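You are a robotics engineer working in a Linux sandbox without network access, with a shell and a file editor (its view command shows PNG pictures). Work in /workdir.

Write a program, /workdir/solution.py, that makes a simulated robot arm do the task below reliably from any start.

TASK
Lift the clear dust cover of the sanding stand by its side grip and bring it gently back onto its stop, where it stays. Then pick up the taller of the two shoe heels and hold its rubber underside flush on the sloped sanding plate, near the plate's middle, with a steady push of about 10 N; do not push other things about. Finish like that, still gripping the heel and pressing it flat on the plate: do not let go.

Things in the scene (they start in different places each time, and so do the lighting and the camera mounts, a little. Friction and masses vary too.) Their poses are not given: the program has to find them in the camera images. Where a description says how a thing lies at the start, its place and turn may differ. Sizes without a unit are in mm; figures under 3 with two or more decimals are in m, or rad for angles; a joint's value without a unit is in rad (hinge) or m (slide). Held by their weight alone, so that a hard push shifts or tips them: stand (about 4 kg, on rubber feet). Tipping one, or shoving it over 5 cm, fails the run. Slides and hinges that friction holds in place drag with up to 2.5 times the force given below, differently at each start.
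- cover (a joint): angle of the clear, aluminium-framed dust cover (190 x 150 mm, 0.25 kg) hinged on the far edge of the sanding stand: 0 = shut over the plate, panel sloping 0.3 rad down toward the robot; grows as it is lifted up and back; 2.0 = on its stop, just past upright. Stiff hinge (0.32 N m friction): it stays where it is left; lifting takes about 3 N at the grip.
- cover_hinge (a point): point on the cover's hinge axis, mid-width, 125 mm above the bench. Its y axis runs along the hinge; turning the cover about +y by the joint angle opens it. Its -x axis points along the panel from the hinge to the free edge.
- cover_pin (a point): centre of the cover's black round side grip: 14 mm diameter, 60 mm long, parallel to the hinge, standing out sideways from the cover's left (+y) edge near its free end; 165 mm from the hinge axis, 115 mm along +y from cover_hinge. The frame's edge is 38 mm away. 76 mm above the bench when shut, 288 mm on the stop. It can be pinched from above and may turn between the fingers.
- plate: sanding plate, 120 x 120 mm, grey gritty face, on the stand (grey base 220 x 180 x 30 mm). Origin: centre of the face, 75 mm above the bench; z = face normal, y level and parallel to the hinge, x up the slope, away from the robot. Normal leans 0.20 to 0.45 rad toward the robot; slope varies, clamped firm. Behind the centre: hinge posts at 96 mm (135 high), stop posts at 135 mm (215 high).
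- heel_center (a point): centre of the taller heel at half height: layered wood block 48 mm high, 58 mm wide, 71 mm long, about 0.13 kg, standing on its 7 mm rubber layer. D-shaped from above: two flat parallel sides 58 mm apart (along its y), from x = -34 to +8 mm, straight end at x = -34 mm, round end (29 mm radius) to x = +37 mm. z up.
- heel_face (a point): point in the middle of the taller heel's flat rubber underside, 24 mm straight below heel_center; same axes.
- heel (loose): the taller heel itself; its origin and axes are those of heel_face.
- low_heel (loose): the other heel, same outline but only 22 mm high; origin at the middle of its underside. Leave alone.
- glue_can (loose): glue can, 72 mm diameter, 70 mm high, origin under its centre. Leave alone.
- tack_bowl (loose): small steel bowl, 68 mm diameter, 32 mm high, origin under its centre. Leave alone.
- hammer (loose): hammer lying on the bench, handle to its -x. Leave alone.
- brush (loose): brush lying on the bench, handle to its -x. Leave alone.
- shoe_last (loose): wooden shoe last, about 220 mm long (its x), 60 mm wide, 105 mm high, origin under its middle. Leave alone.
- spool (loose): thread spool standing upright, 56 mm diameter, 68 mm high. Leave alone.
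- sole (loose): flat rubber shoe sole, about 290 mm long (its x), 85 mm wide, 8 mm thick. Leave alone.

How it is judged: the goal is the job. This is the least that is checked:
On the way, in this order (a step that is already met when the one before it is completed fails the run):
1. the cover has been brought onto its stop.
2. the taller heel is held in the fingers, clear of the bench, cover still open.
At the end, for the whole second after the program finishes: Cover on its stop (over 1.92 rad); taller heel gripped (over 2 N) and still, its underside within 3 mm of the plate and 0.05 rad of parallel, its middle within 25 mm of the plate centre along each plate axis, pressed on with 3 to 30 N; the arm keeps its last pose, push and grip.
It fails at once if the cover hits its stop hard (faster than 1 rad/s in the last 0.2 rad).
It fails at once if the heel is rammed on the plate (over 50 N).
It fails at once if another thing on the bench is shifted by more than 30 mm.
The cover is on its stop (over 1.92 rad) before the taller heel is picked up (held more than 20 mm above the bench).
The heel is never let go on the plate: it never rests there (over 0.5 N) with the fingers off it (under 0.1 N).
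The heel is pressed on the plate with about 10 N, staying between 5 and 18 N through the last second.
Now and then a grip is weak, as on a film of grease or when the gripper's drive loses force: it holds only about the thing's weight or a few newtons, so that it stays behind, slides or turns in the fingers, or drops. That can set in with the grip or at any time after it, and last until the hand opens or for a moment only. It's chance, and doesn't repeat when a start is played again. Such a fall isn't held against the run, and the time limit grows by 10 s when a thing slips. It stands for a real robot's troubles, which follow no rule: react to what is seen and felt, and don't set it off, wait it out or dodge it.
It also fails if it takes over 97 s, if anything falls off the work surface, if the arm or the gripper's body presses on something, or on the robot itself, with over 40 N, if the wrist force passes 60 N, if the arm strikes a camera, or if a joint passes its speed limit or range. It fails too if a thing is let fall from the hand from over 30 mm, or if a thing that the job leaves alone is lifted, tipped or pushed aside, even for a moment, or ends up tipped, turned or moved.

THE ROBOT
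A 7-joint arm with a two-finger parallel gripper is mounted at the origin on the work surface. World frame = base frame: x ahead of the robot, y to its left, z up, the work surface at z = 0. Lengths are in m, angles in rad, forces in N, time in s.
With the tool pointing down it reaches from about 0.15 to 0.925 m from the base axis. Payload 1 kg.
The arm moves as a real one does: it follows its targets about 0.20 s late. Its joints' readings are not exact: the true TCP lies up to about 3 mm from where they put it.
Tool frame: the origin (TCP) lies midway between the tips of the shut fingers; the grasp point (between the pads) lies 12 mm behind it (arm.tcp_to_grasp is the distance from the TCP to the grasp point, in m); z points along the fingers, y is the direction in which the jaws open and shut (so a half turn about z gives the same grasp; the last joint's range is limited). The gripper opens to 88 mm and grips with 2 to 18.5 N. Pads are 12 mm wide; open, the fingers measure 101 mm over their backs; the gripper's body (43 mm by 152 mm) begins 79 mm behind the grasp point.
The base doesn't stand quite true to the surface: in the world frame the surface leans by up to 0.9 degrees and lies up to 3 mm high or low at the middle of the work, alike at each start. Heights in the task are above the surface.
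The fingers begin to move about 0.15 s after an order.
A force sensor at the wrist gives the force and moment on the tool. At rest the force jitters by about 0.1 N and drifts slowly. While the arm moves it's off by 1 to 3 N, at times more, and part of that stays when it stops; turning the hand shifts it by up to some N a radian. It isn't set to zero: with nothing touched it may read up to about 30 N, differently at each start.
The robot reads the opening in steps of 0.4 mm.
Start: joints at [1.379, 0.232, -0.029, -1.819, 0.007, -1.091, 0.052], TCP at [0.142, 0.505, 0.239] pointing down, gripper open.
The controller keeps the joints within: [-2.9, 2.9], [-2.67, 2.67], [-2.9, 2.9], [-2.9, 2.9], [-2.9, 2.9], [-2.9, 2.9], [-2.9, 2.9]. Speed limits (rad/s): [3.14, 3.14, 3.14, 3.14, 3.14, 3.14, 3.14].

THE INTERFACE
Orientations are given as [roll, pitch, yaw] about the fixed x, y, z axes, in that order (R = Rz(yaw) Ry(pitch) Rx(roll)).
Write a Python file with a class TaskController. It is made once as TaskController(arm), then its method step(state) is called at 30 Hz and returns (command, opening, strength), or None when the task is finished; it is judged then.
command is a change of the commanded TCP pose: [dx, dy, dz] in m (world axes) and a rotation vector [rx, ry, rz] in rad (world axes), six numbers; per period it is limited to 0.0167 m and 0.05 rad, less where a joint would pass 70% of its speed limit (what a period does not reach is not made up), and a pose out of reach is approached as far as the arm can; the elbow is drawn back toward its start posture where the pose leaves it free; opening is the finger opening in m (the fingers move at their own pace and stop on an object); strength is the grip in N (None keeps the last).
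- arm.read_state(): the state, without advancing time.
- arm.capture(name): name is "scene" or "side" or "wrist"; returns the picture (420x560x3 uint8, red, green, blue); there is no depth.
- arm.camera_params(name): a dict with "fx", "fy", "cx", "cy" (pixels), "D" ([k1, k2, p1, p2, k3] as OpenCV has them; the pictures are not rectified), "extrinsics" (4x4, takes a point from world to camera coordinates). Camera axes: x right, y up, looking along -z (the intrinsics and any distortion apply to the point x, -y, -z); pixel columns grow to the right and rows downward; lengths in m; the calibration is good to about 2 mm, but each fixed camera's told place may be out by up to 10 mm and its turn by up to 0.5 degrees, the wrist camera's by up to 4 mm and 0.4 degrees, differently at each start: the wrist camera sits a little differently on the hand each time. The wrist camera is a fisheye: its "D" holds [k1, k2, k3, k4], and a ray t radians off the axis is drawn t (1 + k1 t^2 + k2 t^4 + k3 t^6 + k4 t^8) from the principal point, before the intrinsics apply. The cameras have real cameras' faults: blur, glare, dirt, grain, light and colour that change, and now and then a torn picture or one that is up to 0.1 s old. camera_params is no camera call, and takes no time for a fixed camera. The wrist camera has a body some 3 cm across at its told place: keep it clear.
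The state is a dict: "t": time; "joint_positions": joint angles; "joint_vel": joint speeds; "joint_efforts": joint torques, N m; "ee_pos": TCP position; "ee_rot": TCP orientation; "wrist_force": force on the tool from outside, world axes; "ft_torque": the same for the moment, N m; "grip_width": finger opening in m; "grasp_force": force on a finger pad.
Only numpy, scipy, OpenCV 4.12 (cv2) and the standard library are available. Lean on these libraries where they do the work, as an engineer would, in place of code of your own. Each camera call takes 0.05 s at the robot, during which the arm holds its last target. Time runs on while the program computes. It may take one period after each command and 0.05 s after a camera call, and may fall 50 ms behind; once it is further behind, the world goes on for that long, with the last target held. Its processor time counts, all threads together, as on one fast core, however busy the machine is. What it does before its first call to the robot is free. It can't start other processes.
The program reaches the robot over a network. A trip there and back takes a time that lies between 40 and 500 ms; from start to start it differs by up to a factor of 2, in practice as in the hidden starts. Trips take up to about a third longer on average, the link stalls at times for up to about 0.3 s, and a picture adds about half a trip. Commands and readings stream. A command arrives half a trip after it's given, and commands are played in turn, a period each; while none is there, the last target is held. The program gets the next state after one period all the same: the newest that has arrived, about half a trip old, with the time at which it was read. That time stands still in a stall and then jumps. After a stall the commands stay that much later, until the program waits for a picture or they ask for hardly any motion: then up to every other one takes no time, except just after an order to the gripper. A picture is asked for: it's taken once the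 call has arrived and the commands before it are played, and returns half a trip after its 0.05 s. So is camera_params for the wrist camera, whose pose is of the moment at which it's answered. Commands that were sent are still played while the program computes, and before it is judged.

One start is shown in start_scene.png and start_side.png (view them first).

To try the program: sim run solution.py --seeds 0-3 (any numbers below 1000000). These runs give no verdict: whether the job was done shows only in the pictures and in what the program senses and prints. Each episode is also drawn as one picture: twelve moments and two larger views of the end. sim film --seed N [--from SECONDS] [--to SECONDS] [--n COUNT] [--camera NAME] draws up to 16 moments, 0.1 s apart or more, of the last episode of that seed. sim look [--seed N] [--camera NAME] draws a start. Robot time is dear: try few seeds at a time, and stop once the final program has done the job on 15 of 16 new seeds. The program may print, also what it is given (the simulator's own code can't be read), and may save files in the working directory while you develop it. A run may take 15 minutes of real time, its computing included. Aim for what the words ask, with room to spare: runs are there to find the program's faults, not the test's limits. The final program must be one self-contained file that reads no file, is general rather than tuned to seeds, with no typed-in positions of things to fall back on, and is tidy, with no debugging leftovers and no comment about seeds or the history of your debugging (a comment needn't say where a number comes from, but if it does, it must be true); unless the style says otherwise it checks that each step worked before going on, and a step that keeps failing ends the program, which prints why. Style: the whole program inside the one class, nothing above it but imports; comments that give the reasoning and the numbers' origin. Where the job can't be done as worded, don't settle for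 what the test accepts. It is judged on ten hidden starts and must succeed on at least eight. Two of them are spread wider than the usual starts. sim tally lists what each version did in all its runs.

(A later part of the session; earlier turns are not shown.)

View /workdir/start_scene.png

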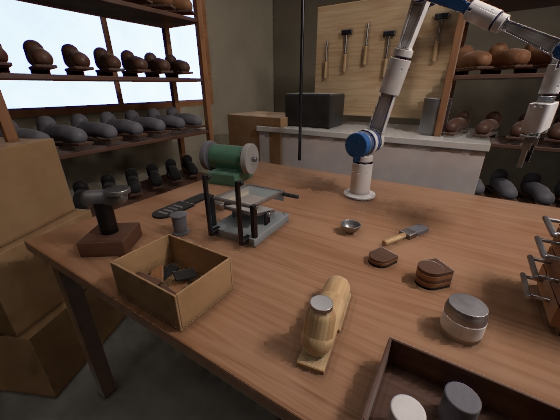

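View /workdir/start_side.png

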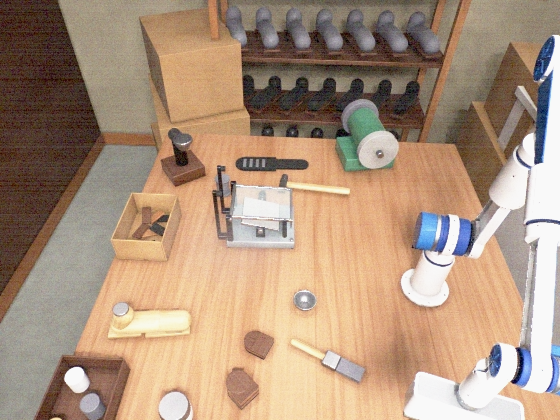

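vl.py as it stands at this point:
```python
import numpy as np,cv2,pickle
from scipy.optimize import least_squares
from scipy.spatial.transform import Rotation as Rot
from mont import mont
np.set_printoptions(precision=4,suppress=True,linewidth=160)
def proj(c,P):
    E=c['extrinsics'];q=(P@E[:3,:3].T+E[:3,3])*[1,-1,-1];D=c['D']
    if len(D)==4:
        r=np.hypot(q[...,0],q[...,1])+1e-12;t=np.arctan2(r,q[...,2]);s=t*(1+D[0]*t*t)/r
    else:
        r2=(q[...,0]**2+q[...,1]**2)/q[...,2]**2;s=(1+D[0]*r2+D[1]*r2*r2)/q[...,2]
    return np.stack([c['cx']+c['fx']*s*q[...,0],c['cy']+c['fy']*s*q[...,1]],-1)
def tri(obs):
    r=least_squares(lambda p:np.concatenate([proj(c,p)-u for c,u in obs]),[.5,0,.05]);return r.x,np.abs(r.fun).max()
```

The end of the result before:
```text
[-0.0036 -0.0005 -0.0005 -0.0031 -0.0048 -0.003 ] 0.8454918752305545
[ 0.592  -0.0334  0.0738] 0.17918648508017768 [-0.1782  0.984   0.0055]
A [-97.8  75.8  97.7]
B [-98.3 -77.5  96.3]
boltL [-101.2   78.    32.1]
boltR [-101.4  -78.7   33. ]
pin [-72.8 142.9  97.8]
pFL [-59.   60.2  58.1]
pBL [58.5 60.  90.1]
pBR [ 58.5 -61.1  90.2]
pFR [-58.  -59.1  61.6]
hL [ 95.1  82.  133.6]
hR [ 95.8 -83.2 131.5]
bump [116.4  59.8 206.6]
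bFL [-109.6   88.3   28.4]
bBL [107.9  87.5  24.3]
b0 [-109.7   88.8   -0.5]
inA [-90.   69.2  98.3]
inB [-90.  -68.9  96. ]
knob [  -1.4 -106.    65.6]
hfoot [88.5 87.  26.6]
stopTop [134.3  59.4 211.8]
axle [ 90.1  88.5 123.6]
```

```bash
cd /workdir; mkdir -p src; cat > src/a_head.py <<'E'
import itertools
from collections import deque
from types import SimpleNamespace

import cv2
import numpy as np
from scipy import ndimage
from scipy.spatial.transform import Rotation


class TaskController:
    """Opens the sanding stand's cover, then presses the taller heel flush on the plate.

    Things are found by fitting the outlines of small solid models to the pictures: roughly in
    the fixed cameras, finely in the wrist camera. Contacts are made by feel. The job is written
    as a generator that yields one command per period.
    """

    class Failure(Exception):
        """A step that kept failing; the message says why."""

    DT = 1 / 30

    # The stand's frame lies on the bench under the plate's centre, x away from the robot.
    # Sizes are from the task, except the hinge's x, which was triangulated from wrist pictures.
    HINGE = np.array([0.090, 0.0, 0.125])
    PLATE = np.array([0.0, 0.0, 0.075])
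    PIN_RADIUS = 0.165
    PIN_Y = 0.115
    SHUT_SLOPE = 0.3
    STOP = 2.0
    TALL, LOW = 0.048, 0.022

E
cat > src/c_vision.py <<'E'
    # ------------------------------------------------------------------ geometry

    @staticmethod
    def _pose(xyz=(0, 0, 0), turn=(0, 0, 0)):
        """4x4 pose from a position and a rotation vector."""
        pose = np.eye(4)
        pose[:3, :3] = cv2.Rodrigues(np.array(turn, float))[0]
        pose[:3, 3] = xyz
        return pose

    @staticmethod
    def _apply(pose, points):
        return np.asarray(points) @ pose[:3, :3].T + pose[:3, 3]

    @classmethod
    def _prism(cls, part, outline, z0, z1, place=None, dark=False, rim=False, weight=1.0):
        """A convex solid: an anticlockwise outline drawn out from z0 to z1, fixed to a part.

        dark: it is darker than its background. rim: its top face's border shows as an edge
        even where it is no silhouette. weight 0: it only hides other things.
        """
        outline = np.asarray(outline, float)
        place = np.eye(4) if place is None else place
        n = len(outline)
        low, top = (cls._apply(place, np.c_[outline, np.full(n, z)]) for z in (z0, z1))
        up = place[:3, 2]
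        sides = np.cross(np.roll(low, -1, 0) - low, up)
        normals = np.vstack([sides / np.linalg.norm(sides, axis=1)[:, None], up, -up])
        i = np.arange(n)
        return SimpleNamespace(
            part=part, dark=dark, weight=weight, normals=normals,
            offsets=np.sum(normals * np.vstack([low, top[0], low[0]]), 1),
            starts=np.vstack([top, low, low]),
            ends=np.vstack([np.roll(top, -1, 0), np.roll(low, -1, 0), top]),
            faces=np.c_[np.tile(i, 3), np.r_[np.full(n, n), np.full(n, n + 1), (i - 1) % n]],
            rim=np.r_[np.full(n, rim), np.zeros(2 * n, bool)],
            centre=(low.mean(0) + top.mean(0)) / 2)

    @classmethod
    def _box(cls, part, x, y, z, **style):
        (x0, x1), (y0, y1) = sorted(x), sorted(y)
        return cls._prism(part, [(x0, y0), (x1, y0), (x1, y1), (x0, y1)], *z, **style)

    @staticmethod
    def _circle(radius, count, start=0.0, span=2 * np.pi, closed=False):
        angle = start + np.linspace(0, span, count, endpoint=closed)
        return radius * np.c_[np.cos(angle), np.sin(angle)]

    @classmethod
    def _stand_solids(cls):
        """Sizes that the task leaves out (bars, posts, lip) were measured in wrist pictures."""
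        along_y = cls._pose((-cls.PIN_RADIUS, cls.PIN_Y, 0), (-np.pi / 2, 0, 0))
        solids = [
            cls._box("stand", (-0.110, 0.110), (-0.090, 0.090), (0.002, 0.029)),
            cls._box("plate", (-0.060, 0.060), (-0.060, 0.060), (-0.010, 0.0), rim=True),
            cls._prism("cover", cls._circle(0.007, 12), -0.030, 0.030, along_y, dark=True,
                       weight=2.0),
            cls._box("cover", (-0.190, -0.183), (-0.077, 0.077), (-0.005, 0.004)),
            cls._box("cover", (-0.190, -0.187), (-0.075, 0.075), (-0.030, -0.005), weight=0),
            cls._box("cover", (-0.005, 0.005), (-0.077, 0.077), (-0.005, 0.005), weight=0)]
        for s in (-1, 1):
            solids += [
                cls._box("cover", (-0.190, 0.0), (s * 0.069, s * 0.077), (-0.005, 0.004)),
                cls._box("stand", (0.089, 0.103), (s * 0.077, s * 0.089), (0.030, 0.135),
                         dark=True),
                cls._box("stand", (0.129, 0.141), (s * 0.054, s * 0.066), (0.030, 0.215),
                         dark=True),
                cls._box("stand", (-0.015, 0.015), (s * 0.062, s * 0.070), (0.030, 0.078),
                         weight=0)]
        return solids

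    @classmethod
    def _heel_outline(cls):
        arc = cls._circle(0.029, 11, -np.pi / 2, np.pi, closed=True) + (0.008, 0)
        return np.vstack([arc, [(-0.034, 0.029), (-0.034, -0.029)]])

    @classmethod
    def _hand_solids(cls, width):
        """Fingers, their slides and the body, a little oversize, to mask what they hide."""
        solids = [cls._box("hand", (-0.03, 0.03), (-0.08, 0.08), (-0.14, -0.088), weight=0)]
        for s in (-1, 1):
            inner = s * (width / 2 - 0.003)
            for half, thick, z in ((0.009, 0.016, (-0.045, 0.003)), (0.012, 0.024, (-0.09, -0.04)),
                                   (0.018, 0.045, (-0.09, -0.068))):
                solids.append(cls._box("hand", (-half, half), (inner, inner + s * thick), z,
                                       weight=0))
        return solids

    def _stand_parts(self, v):
        """Poses of the stand's parts for the values v."""
        stand = self._pose((v["x"], v["y"], v["z"]), (v["lean_x"], v["lean_y"], 0))
        stand = stand @ self._pose(turn=(0, 0, v["yaw"]))
        return {"stand": stand,
                "plate": stand @ self._pose(self.PLATE, (0, -v["slope"], 0)),
                "cover": stand @ self._pose(self.HINGE, (0, v["angle"] - self.SHUT_SLOPE, 0))}

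    # ------------------------------------------------------------------ pictures

    def _make_view(self, name, picture, hand, width):
        """Channels are logarithms, so that contrasts do not depend on the exposure."""
        smooth = cv2.GaussianBlur(picture.astype(np.float32), (0, 0), 0.7)
        # The floor keeps the grain in black areas from counting as contrast.
        r, g, b = cv2.split(np.log(smooth + 0.15 * smooth.mean() + 4))
        channels = cv2.merge([(r + g + b) / 3, r - b, 2 * (r - g)])
        lens = self.lenses[name]
        pose = hand @ self.mount if name == "wrist" else np.linalg.inv(lens["extrinsics"])
        return SimpleNamespace(name=name, picture=picture, channels=channels, lens=lens,
                               pose=pose, hand=hand, width=width, known={})

    def _camera_pose(self, view, errors=None):
        """The camera's told pose, corrected by its mounting error as far as that is known."""
        error = self.camera_errors[view.name] if errors is None else errors
        return view.pose @ self._pose(error[:3], error[3:])

    @classmethod
    def _project(cls, view, camera, points):
        local = (points - camera[:3, 3]) @ camera[:3, :3]
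        x, y, z = local[..., 0], -local[..., 1], np.maximum(-local[..., 2], 1e-3)
        lens, k = view.lens, view.lens["D"]
        radius = np.hypot(x, y) + 1e-9
        if view.name == "wrist":
            t = np.arctan2(radius, z)
            drawn = t * np.polyval([*k[::-1], 1], t * t)
        else:  # these lenses have radial distortion only
            t = np.minimum(radius / z, 2.0)
            drawn = t * np.polyval([k[4], k[1], k[0], 1], t * t)
        return np.stack([lens["cx"] + lens["fx"] * drawn * x / radius,
                         lens["cy"] + lens["fy"] * drawn * y / radius], -1)

    @staticmethod
    def _sample(image, pixels, border=cv2.BORDER_REPLICATE):
        rows = pixels.reshape(len(pixels), -1, 2).astype(np.float32)
        values = cv2.remap(image, rows, None, cv2.INTER_LINEAR, borderMode=border)
        return values.reshape(pixels.shape[:-1] + image.shape[2:])

    @staticmethod
    def _in_frame(view, pixels, margin=4):
        size = np.array(view.picture.shape[1::-1])
        return np.all((pixels > margin) & (pixels < size - 1 - margin), -1)

    # ------------------------------------------------------------------ fine fit

    def _visible_edges(self, view, solids, parts, spacing):
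        """Points along the model's edges that this view can see, with outward image normals."""
        camera = self._camera_pose(view)
        if view.name == "wrist":
            solids = solids + self._hand_solids(view.width)
            parts = {**parts, "hand": view.hand}
        inverse = {name: np.linalg.inv(pose) for name, pose in parts.items()}
        eyes = {name: self._apply(pose, camera[:3, 3]) for name, pose in inverse.items()}
        groups = []
        for index, solid in enumerate(solids):
            if not solid.weight:
                continue
            facing = (solid.normals @ eyes[solid.part] > solid.offsets)[solid.faces]
            silhouette = facing[:, 0] != facing[:, 1]
            edges = np.flatnonzero(silhouette | (solid.rim & facing[:, 1]))
            spans = (solid.ends - solid.starts)[edges]
            lengths = np.linalg.norm(spans, axis=1)
            counts = np.ceil(lengths / spacing).astype(int)
            which = np.repeat(np.arange(len(edges)), counts)
            share = np.concatenate([(np.arange(c) + 0.5) / c for c in counts])
            local = solid.starts[edges][which] + share[:, None] * spans[which]
            step = (spans / counts[:, None])[which]
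            pose = parts[solid.part]
            groups.append((local, self._apply(pose, local), step @ pose[:3, :3].T,
                           np.tile(self._apply(pose, solid.centre), (len(local), 1)),
                           np.full(len(local), index), solid.dark & silhouette[edges][which],
                           solid.weight * (lengths / counts / spacing)[which]))
        local, world, step, centre, owner, dark, weight = map(np.concatenate, zip(*groups))
        pixels = self._project(view, camera, world)
        keep = self._in_frame(view, pixels)
        for index, solid in enumerate(solids):
            # Clip each line of sight against the solid's faces.
            eye = eyes[solid.part]
            rate = (self._apply(inverse[solid.part], world) - eye) @ solid.normals.T
            reach = (solid.offsets - solid.normals @ eye) / np.where(rate == 0, 1e-12, rate)
            enter = np.where(rate < 0, reach, 0).max(1)
            leave = np.where(rate >= 0, reach, 1).min(1)
            keep &= (enter >= np.minimum(leave, 0.999)) | (owner == index)
        along = self._project(view, camera, world + step) - pixels
        normal = along[:, ::-1] * (1, -1) / (np.linalg.norm(along, axis=1)[:, None] + 1e-9)
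        outward = np.sum(normal * (pixels - self._project(view, camera, centre)), 1)
        normal[outward < 0] *= -1
        return SimpleNamespace(
            local=local[keep], pixels=pixels[keep], along=along[keep], normal=normal[keep],
            dark=dark[keep], weight=weight[keep],
            part=np.array([solid.part for solid in solids])[owner[keep]])

    def _edge_profiles(self, view, edges, offsets):
        """Strength (0 to 1) of the picture's edge at each offset across each model edge."""
        across = np.r_[offsets[0] - 1, offsets, offsets[-1] + 1]
        pixels = (edges.pixels[:, None, None] + across[:, None, None] * edges.normal[:, None, None]
                  + np.linspace(-0.4, 0.4, 5)[:, None] * edges.along[:, None, None])
        values = self._sample(view.channels, pixels).mean(2)
        change = values[:, 2:] - values[:, :-2]
        strength = np.linalg.norm(change, axis=2)
        strength[edges.dark[:, None] & (change[..., 0] < 0)] *= 0.4
        # Wood grain and sensor grain set the level from which an edge starts to count.
        return strength ** 2 / (strength ** 2 + (2.5 * np.median(strength) + 0.05) ** 2)

    def _fit(self, views, solids, parts_of, values, spreads, windows, spacing=0.008,
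             calibrate=False):
        """Move the model until its edges lie on the pictures' edges.

        values: all the model's numbers; spreads: the standard deviation of those that may change;
        windows: how far (pixels) edges are sought in each round. With calibrate, the cameras'
        mounting errors are fitted too. Returns the new values and, for each part, the share of
        its outline that was found in the pictures.
        """
        names = list(spreads)
        cameras = sorted({view.name for view in views}) if calibrate else []
        prior = np.r_[[values[n] for n in names], np.zeros(6 * len(cameras))]
        x = np.concatenate([prior[:len(names)], *(self.camera_errors[c] for c in cameras)])
        spread = np.concatenate([list(spreads.values()), *(self.MOUNT_SPREAD[c] for c in cameras)])

        def unpack(x):
            errors = dict(zip(cameras, x[len(names):].reshape(-1, 6)))
            return {**values, **dict(zip(names, x))}, errors

        def predict(x, seen):
            numbers, errors = unpack(x)
            rows = []
            for view, edges in seen:
                world = np.empty_like(edges.local)
                for name, pose in parts_of({**numbers, **view.known}).items():
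                    world[edges.part == name] = self._apply(pose, edges.local[edges.part == name])
                pixels = self._project(view, self._camera_pose(view, errors.get(view.name)), world)
                rows.append(np.sum((pixels - edges.pixels) * edges.normal, 1))
            return np.concatenate(rows)

        for window in windows:
            numbers, errors = unpack(x)
            self.camera_errors.update(errors)
            seen = [(view, self._visible_edges(view, solids, parts_of({**numbers, **view.known}),
                                               spacing)) for view in views]
            seen = [(view, edges) for view, edges in seen if len(edges.local)]
            if not seen:
                return numbers, {}
            offsets = np.arange(-2 * window - 4, 2 * window + 5.0)
            profile = np.vstack([self._edge_profiles(*pair, offsets) for pair in seen])
            before, after = np.roll(profile, 1, 1), np.roll(profile, -1, 1)
            peak = (profile > before) & (profile >= after)
            peak[:, [0, -1]] = False
            bend = np.minimum(before + after - 2 * profile, -1e-6)
            place = offsets + np.where(peak, (before - after) / (2 * bend), 0)
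            weight = np.concatenate([edges.weight for _, edges in seen])
            jacobian = np.stack([predict(x + 1e-5 * e, seen) / 1e-5 for e in np.eye(len(x))], 1)
            move = np.zeros(len(x))
            for width in np.geomspace(window, max(window / 2, 1.0), 8):
                # Each model point is drawn to the edges near it, by their strength and nearness;
                # the 0.1 stands for "no edge here".
                miss = place - (jacobian @ move)[:, None]
                vote = peak * profile * np.exp(-0.5 * (miss / width) ** 2)
                vote /= vote.sum(1, keepdims=True) + 0.1
                # Neighbouring points err alike, so each is trusted to two windows only.
                scaled = jacobian.T * weight / (2 * width) ** 2
                move = np.linalg.solve((scaled * vote.sum(1)) @ jacobian + np.diag(spread ** -2),
                                       scaled @ np.sum(vote * place, 1) + (prior - x) / spread ** 2)
            x = x + move
        numbers, errors = unpack(x)
        self.camera_errors.update(errors)
        found = np.max(peak * profile * np.exp(-0.5 * (miss / 1.5) ** 2), 1)
        part = np.concatenate([edges.part for _, edges in seen])
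        return numbers, {str(name): np.average(found[part == name], weights=weight[part == name])
                         for name in set(part)}

    # ------------------------------------------------------------------ coarse search

    def _scan(self, view, feature, points):
        """Mean of a feature image over each set of model points, at every cell of the bench grid.

        points: (sets, points, 3). The image is laid flat on each height that occurs, which turns
        moving the model into shifting arrays.
        """
        pad = 40
        xs, ys = (axis[0] + self.CELL * np.arange(-pad, len(axis) + pad) for axis in self.GRID)
        grid = np.stack(np.meshgrid(xs, ys, [0.0], indexing="ij"), -1)[:, :, 0]
        camera = self._camera_pose(view)
        layers = {z: self._sample(feature, self._project(view, camera, grid + (0, 0, z)),
                                  cv2.BORDER_CONSTANT) for z in np.unique(points[..., 2])}
        nx, ny = map(len, self.GRID)
        total = np.zeros((len(points), nx, ny), np.float32)
        for score, model in zip(total, points):
            for (i, j), z in zip(pad + np.rint(model[:, :2] / self.CELL).astype(int), model[:, 2]):
                score += layers[z][i:i + nx, j:j + ny]
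        return total / points.shape[1]

    def _bench_colour(self, view):
        """Most of the reachable area is bare bench, so the median there is its colour."""
        grid = np.stack(np.meshgrid(self.GRID[0][::4], self.GRID[1][::4], [0.0]), -1).reshape(-1, 3)
        pixels = self._project(view, self._camera_pose(view), grid)
        return np.median(self._sample(view.channels, pixels[self._in_frame(view, pixels)]), 0)

    def _search_stand(self, views):
        """The stand is a grey slab on orange wood, with four thin black posts at its back."""
        yaws = np.arange(-0.8, 0.81, 0.08)
        posts = [(x, y * s, z) for s in (-1, 1) for x, y, top in ((0.096, 0.083, 0.135),
                 (0.135, 0.060, 0.215)) for z in np.arange(0.045, top, 0.02)]
        slab = [(x, y, 0.03) for x in np.linspace(-0.1, 0.1, 6) for y in np.linspace(-.08, .08, 5)]
        around = ([(x, y, 0.03) for x in (-0.135, 0.16) for y in np.linspace(-0.09, 0.09, 5)]
                  + [(x, y, 0.03) for x in np.linspace(-0.1, 0.1, 6) for y in (-0.125, 0.125)])
        posts, slab, around = (np.array([Rotation.from_euler("z", yaw).apply(points)
                                         for yaw in yaws]).round(4)
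                               for points in (posts, slab, around))
        total = 0
        for view in views:
            light, warmth, _ = cv2.split(view.channels)
            thin_dark = cv2.morphologyEx(light, cv2.MORPH_BLACKHAT, np.ones((9, 9))).clip(0, 0.7)
            bench = self._bench_colour(view)[1]
            grey = np.clip((bench - cv2.GaussianBlur(warmth, (0, 0), 1.5)) / 0.3, 0, 1)
            score = (2 * self._scan(view, thin_dark, posts) + self._scan(view, grey, slab)
                     - self._scan(view, grey, around))
            # The two cameras may disagree by some 15 mm; the blur keeps the peak's middle highest.
            total = total + ndimage.maximum_filter(score, (1, 5, 5)) + 0.2 * score
        k, i, j = np.unravel_index(np.argmax(total), total.shape)
        return self.GRID[0][i], self.GRID[1][j], yaws[k]

    def _match_heel(self, view, near, height, reach, step, turns):
        """Best match of a standing heel's silhouette within reach of a place: (score, x, y, yaw)."""
        outline = self._heel_outline()
        outline = np.vstack([outline[:11], np.linspace(outline[10], outline[11], 5)[1:-1],
                             np.linspace(outline[11], outline[12], 7)[:-1],
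                             np.linspace(outline[12], outline[0], 5)[:-1]])
        spans = np.roll(outline, -1, 0) - outline
        middle = (outline + spans / 2) @ (1, 1j)
        tangent = spans @ (1, 1j) / np.linalg.norm(spans, axis=1)
        yaws = np.linspace(-np.pi, np.pi, turns, endpoint=False)
        turn = np.exp(1j * yaws)[:, None]
        middle, tangent = near[0] + 1j * near[1] + middle * turn, tangent * turn
        camera = self._camera_pose(view)
        # A side that faces the camera ends at the bench, one that faces away at the top.
        facing = np.real((camera[0, 3] + 1j * camera[1, 3] - middle) * np.conj(-1j * tangent)) > 0
        points = np.stack([middle.real, middle.imag, near[2] + np.where(facing, 0, height)], -1)
        pixels = self._project(view, camera, points)
        per_x, per_y = ((self._project(view, camera, points + 1e-3 * e) - pixels) / 1e-3
                        for e in np.eye(3)[:2])
        along = per_x * tangent.real[..., None] + per_y * tangent.imag[..., None]
        size = np.linalg.norm(along, axis=-1)
        normal = along[..., ::-1] * (-1, 1) / size[..., None]
        axis = np.arange(-reach, reach + step / 2, step)
        shifts = np.stack(np.meshgrid(axis, axis), -1).reshape(-1, 2)
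        pixels = pixels + np.einsum("sk,kyip->syip", shifts, np.stack([per_x, per_y]))
        gap = max(1.5, 0.7 * step * np.median(size))
        channels = cv2.GaussianBlur(view.channels, (0, 0), gap / 2)
        change = (self._sample(channels, pixels + gap * normal)
                  - self._sample(channels, pixels - gap * normal))
        # The bench outside is lighter and less red than the heel.
        match = np.tanh((change @ np.float32([1, 0.3, -0.5])) / 0.25) * self._in_frame(view, pixels)
        score = np.sum(match * size, -1) / np.sum(size, -1)
        s, k = np.unravel_index(np.argmax(score), score.shape)
        return (score[s, k], *(near[:2] + shifts[s]), yaws[k])

    def _search_heels(self, views):
        """Places that may hold the taller heel, likeliest first: dark brown blobs of its shape."""
        inner = np.array([[(*p, 0.025) for p in np.vstack([self._circle(0.016, 6), (0, 0)])]])
        total = 0
        for view in views:
            light, warmth, red = cv2.split(cv2.GaussianBlur(view.channels, (0, 0), 1.5))
            bench = self._bench_colour(view)
            dark = cv2.morphologyEx(light, cv2.MORPH_BLACKHAT, np.ones((55, 55))).clip(0, 0.8)
            brown = np.clip(2 * red / bench[2] - 0.6, 0, 1)
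            total = total + ndimage.maximum_filter(self._scan(view, dark * brown, inner)[0], 3)
        total = ndimage.gaussian_filter(total, 1.5)
        cells = np.argwhere(total == ndimage.maximum_filter(total, 17))
        cells = sorted(cells, key=lambda cell: -total[tuple(cell)])[:14]
        ranked = []
        for i, j in cells:
            near = np.array([self.GRID[0][i], self.GRID[1][j], 0.0])
            whole = [view for view in views if self._in_frame(
                view, self._project(view, self._camera_pose(view), near + (0, 0, 0.025)), 20)]
            if whole:
                tall, low = (np.mean([self._match_heel(view, near, height, 0.03, 0.004, 16)
                                      for view in whole], 0) for height in (self.TALL, self.LOW))
                best = max(tall, low, key=lambda match: match[0])
                ranked.append((tall[0] + 0.5 * low[0] + total[i, j] / len(whole) / 2, best[1:3], tall[0], low[0], total[i,j],len(whole)))
        return sorted(ranked, key=lambda entry: -entry[0])

E
cat > src/b_const.py <<'E'
    # Searched area: the bench within the arm's reach, ahead of its base.
    CELL = 0.005
    GRID = (np.arange(0.20, 0.85, CELL), np.arange(-0.50, 0.60, CELL))
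    # Standard deviations of the cameras' mounting errors (m, rad): half the task's limits.
    MOUNT_SPREAD = {"wrist": [0.002] * 3 + [0.0035] * 3, "scene": [0.005] * 3 + [0.0045] * 3,
                    "side": [0.005] * 3 + [0.0045] * 3}

E
cat > off.py <<'E'
from vl import *
import time,glob
def load_cls():
    ns={};exec(''.join(open(f).read() for f in sorted(glob.glob('src/*.py'))),ns);return ns['TaskController']
TC=load_cls()
def hand(st):
    T=np.eye(4);T[:3,:3]=Rot.from_euler('xyz',st['ee_rot']).as_matrix();T[:3,3]=st['ee_pos'];return T
def blank():
    c=TC.__new__(TC);c.camera_errors={n:np.zeros(6) for n in ('scene','side','wrist')};return c
def load_survey(f):
    v,l=pickle.load(open(f,'rb'));c=blank();c.lenses={x[0]:x[2] for x in v}
    w=[x for x in v if x[0]=='wrist'][0];c.mount=np.linalg.inv(hand(w[3]))@np.linalg.inv(w[2]['extrinsics'])
    return c,[c._make_view(x[0],x[1],hand(x[3]),x[3]['grip_width']) for x in v]
def draw(c,view,solids,parts,s=2,sp=.004):
    im=cv2.resize(view.picture[...,::-1],None,fx=s,fy=s,interpolation=cv2.INTER_CUBIC);im=(255*(im/255.)**.7).astype('uint8')
    e=c._visible_edges(view,solids,parts,sp)
    for p,pt in zip(e.pixels,e.part): cv2.circle(im,tuple(np.rint((p+.5)*s-.5).astype(int).tolist()),1,{'stand':(0,255,0),'plate':(0,0,255)}.get(pt,(255,0,255)),-1)
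    return im
def fmt(d): return ' '.join(f'{k}={v:.4f}' for k,v in d.items())
E
cat > t1.py <<'E'
from off import *
for n in (0,1):
    c,V=load_survey(f'data/survey_{n}.pkl');t=time.process_time()
    x,y,yaw=c._search_stand(V[:2]);print(x,y,yaw,time.process_time()-t);t=time.process_time()
    for r in c._search_heels(V[:2])[:6]: print(r)
    print(time.process_time()-t);t=time.process_time()
    S=c._stand_solids();v=dict(x=x,y=y,z=0,yaw=yaw,lean_x=0,lean_y=0,slope=.32,angle=.15)
    v,q=c._fit(V[:2],S,c._stand_parts,v,dict(x=.02,y=.02,yaw=.1,angle=.15),(3,2,1),.012,True);print(fmt(v),q,time.process_time()-t);t=time.process_time()
    W=[V[i] for i in (7,8,9,10,11)]
    v,q=c._fit(W,S,c._stand_parts,v,dict(x=.02,y=.02,z=.004,lean_x=.01,lean_y=.01,yaw=.1,angle=.15,slope=.1),(8,4,2,1),.008,True);print(fmt(v),q,c.camera_errors,time.process_time()-t)
    cv2.imwrite(f'o{n}.png',mont([draw(c,w,S,c._stand_parts(v)) for w in W[:4]],2))
E
python3 t1.py
```

View /workdir/o0.png

View /workdir/o1.png

```text
0.5850000000000004 -0.029999999999999583 0.15999999999999948 0.14861980899999994
(np.float64(1.2730747717766016), array([ 0.784, -0.457]), np.float64(0.5766464306698855), np.float64(0.6366418847166362), np.float32(1.5124296), 2)
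(np.float64(1.2606819427738725), array([0.825, 0.365]), np.float64(0.4135943287979732), np.float64(0.4114730203864908), np.float32(1.2827022), 1)
(np.float64(1.1018964395688138), array([0.53 , 0.252]), np.float64(0.5908335008301053), np.float64(0.5054638758676147), np.float32(1.033324), 2)
(np.float64(1.0336253647645504), array([ 0.748, -0.081]), np.float64(0.4896778541276693), np.float64(0.5385241363784377), np.float32(1.0987418), 2)
(np.float64(1.0046607505177154), array([0.515, 0.35 ]), np.float64(0.4785117699760727), np.float64(0.6745865159901305), np.float32(0.7554229), 2)
(np.float64(0.9607035155287593), array([ 0.861, -0.215]), np.float64(0.48844595080180353), np.float64(0.5617919470141075), np.float32(0.76544636), 2)
0.4422914229999999
x=0.5871 y=-0.0372 z=0.0000 yaw=0.1841 lean_x=0.0000 lean_y=0.0000 slope=0.3200 angle=0.1470 {'cover': np.float64(0.3914454959217216), 'plate': np.float64(0.25320002721619733), 'stand': np.float64(0.5333441890081801)} 0.05680214800000005
x=0.5927 y=-0.0329 z=-0.0035 yaw=0.1810 lean_x=0.0003 lean_y=0.0006 slope=0.2387 angle=0.1457 {'cover': np.float64(0.4576819087069316), 'plate': np.float64(0.2475931721617836), 'stand': np.float64(0.4030998193304518)} {'scene': array([ 0.0017,  0.0077,  0.0036,  0.0056,  0.0008, -0.0012]), 'side': array([-0.0003,  0.002 ,  0.0004,  0.0013, -0.0003, -0.0013]), 'wrist': array([0.0032, 0.001 , 0.0019, 0.0056, 0.0021, 0.007 ])} 0.2435750579999998
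0.5450000000000004 -0.11999999999999966 -0.16000000000000036 0.13442439399999984
(np.float64(1.354656802947747), array([0.478, 0.292]), np.float64(0.7641383246424936), np.float64(0.5878461673877896), np.float32(1.1863816), 2)
(np.float64(1.2037981774423336), array([ 0.675, -0.113]), np.float64(0.5860652297014994), np.float64(0.6026608460622651), np.float32(1.2656101), 2)
(np.float64(1.1531608609251456), array([ 0.858, -0.488]), np.float64(0.5462440297069828), np.float64(0.577326568529923), np.float32(1.2730142), 2)
(np.float64(1.123620923004545), array([0.823, 0.368]), np.float64(0.4911105705953553), np.float64(0.46786580140651424), np.float32(0.7971549), 1)
(np.float64(1.1049417760991762), array([0.547, 0.425]), np.float64(0.4393680139717223), np.float64(0.35522684706984897), np.float32(0.9759207), 1)
(np.float64(0.9916622459806057), array([ 0.731, -0.186]), np.float64(0.4387980453701591), np.float64(0.5432039037118906), np.float32(1.125049), 2)
0.44823447699999974
x=0.5452 y=-0.1216 z=0.0000 yaw=-0.1936 lean_x=0.0000 lean_y=0.0000 slope=0.3200 angle=0.2867 {'cover': np.float64(0.40742401113699056), 'plate': np.float64(0.25038106943246113), 'stand': np.float64(0.569093103395835)} 0.045931196000000174
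x=0.5487 y=-0.1197 z=-0.0009 yaw=-0.1965 lean_x=-0.0010 lean_y=0.0088 slope=0.4376 angle=0.2813 {'cover': np.float64(0.3794842285926878), 'plate': np.float64(0.09851695038632319), 'stand': np.float64(0.4755678454469623)} {'scene': array([ 0.0003, -0.0019,  0.0011, -0.0032,  0.0021, -0.002 ]), 'side': array([ 0.0016,  0.005 ,  0.0038,  0.0043, -0.0013, -0.0018]), 'wrist': array([-0.0022,  0.0013, -0.0003, -0.0023,  0.002 ,  0.0004])} 0.18338768000000005
```

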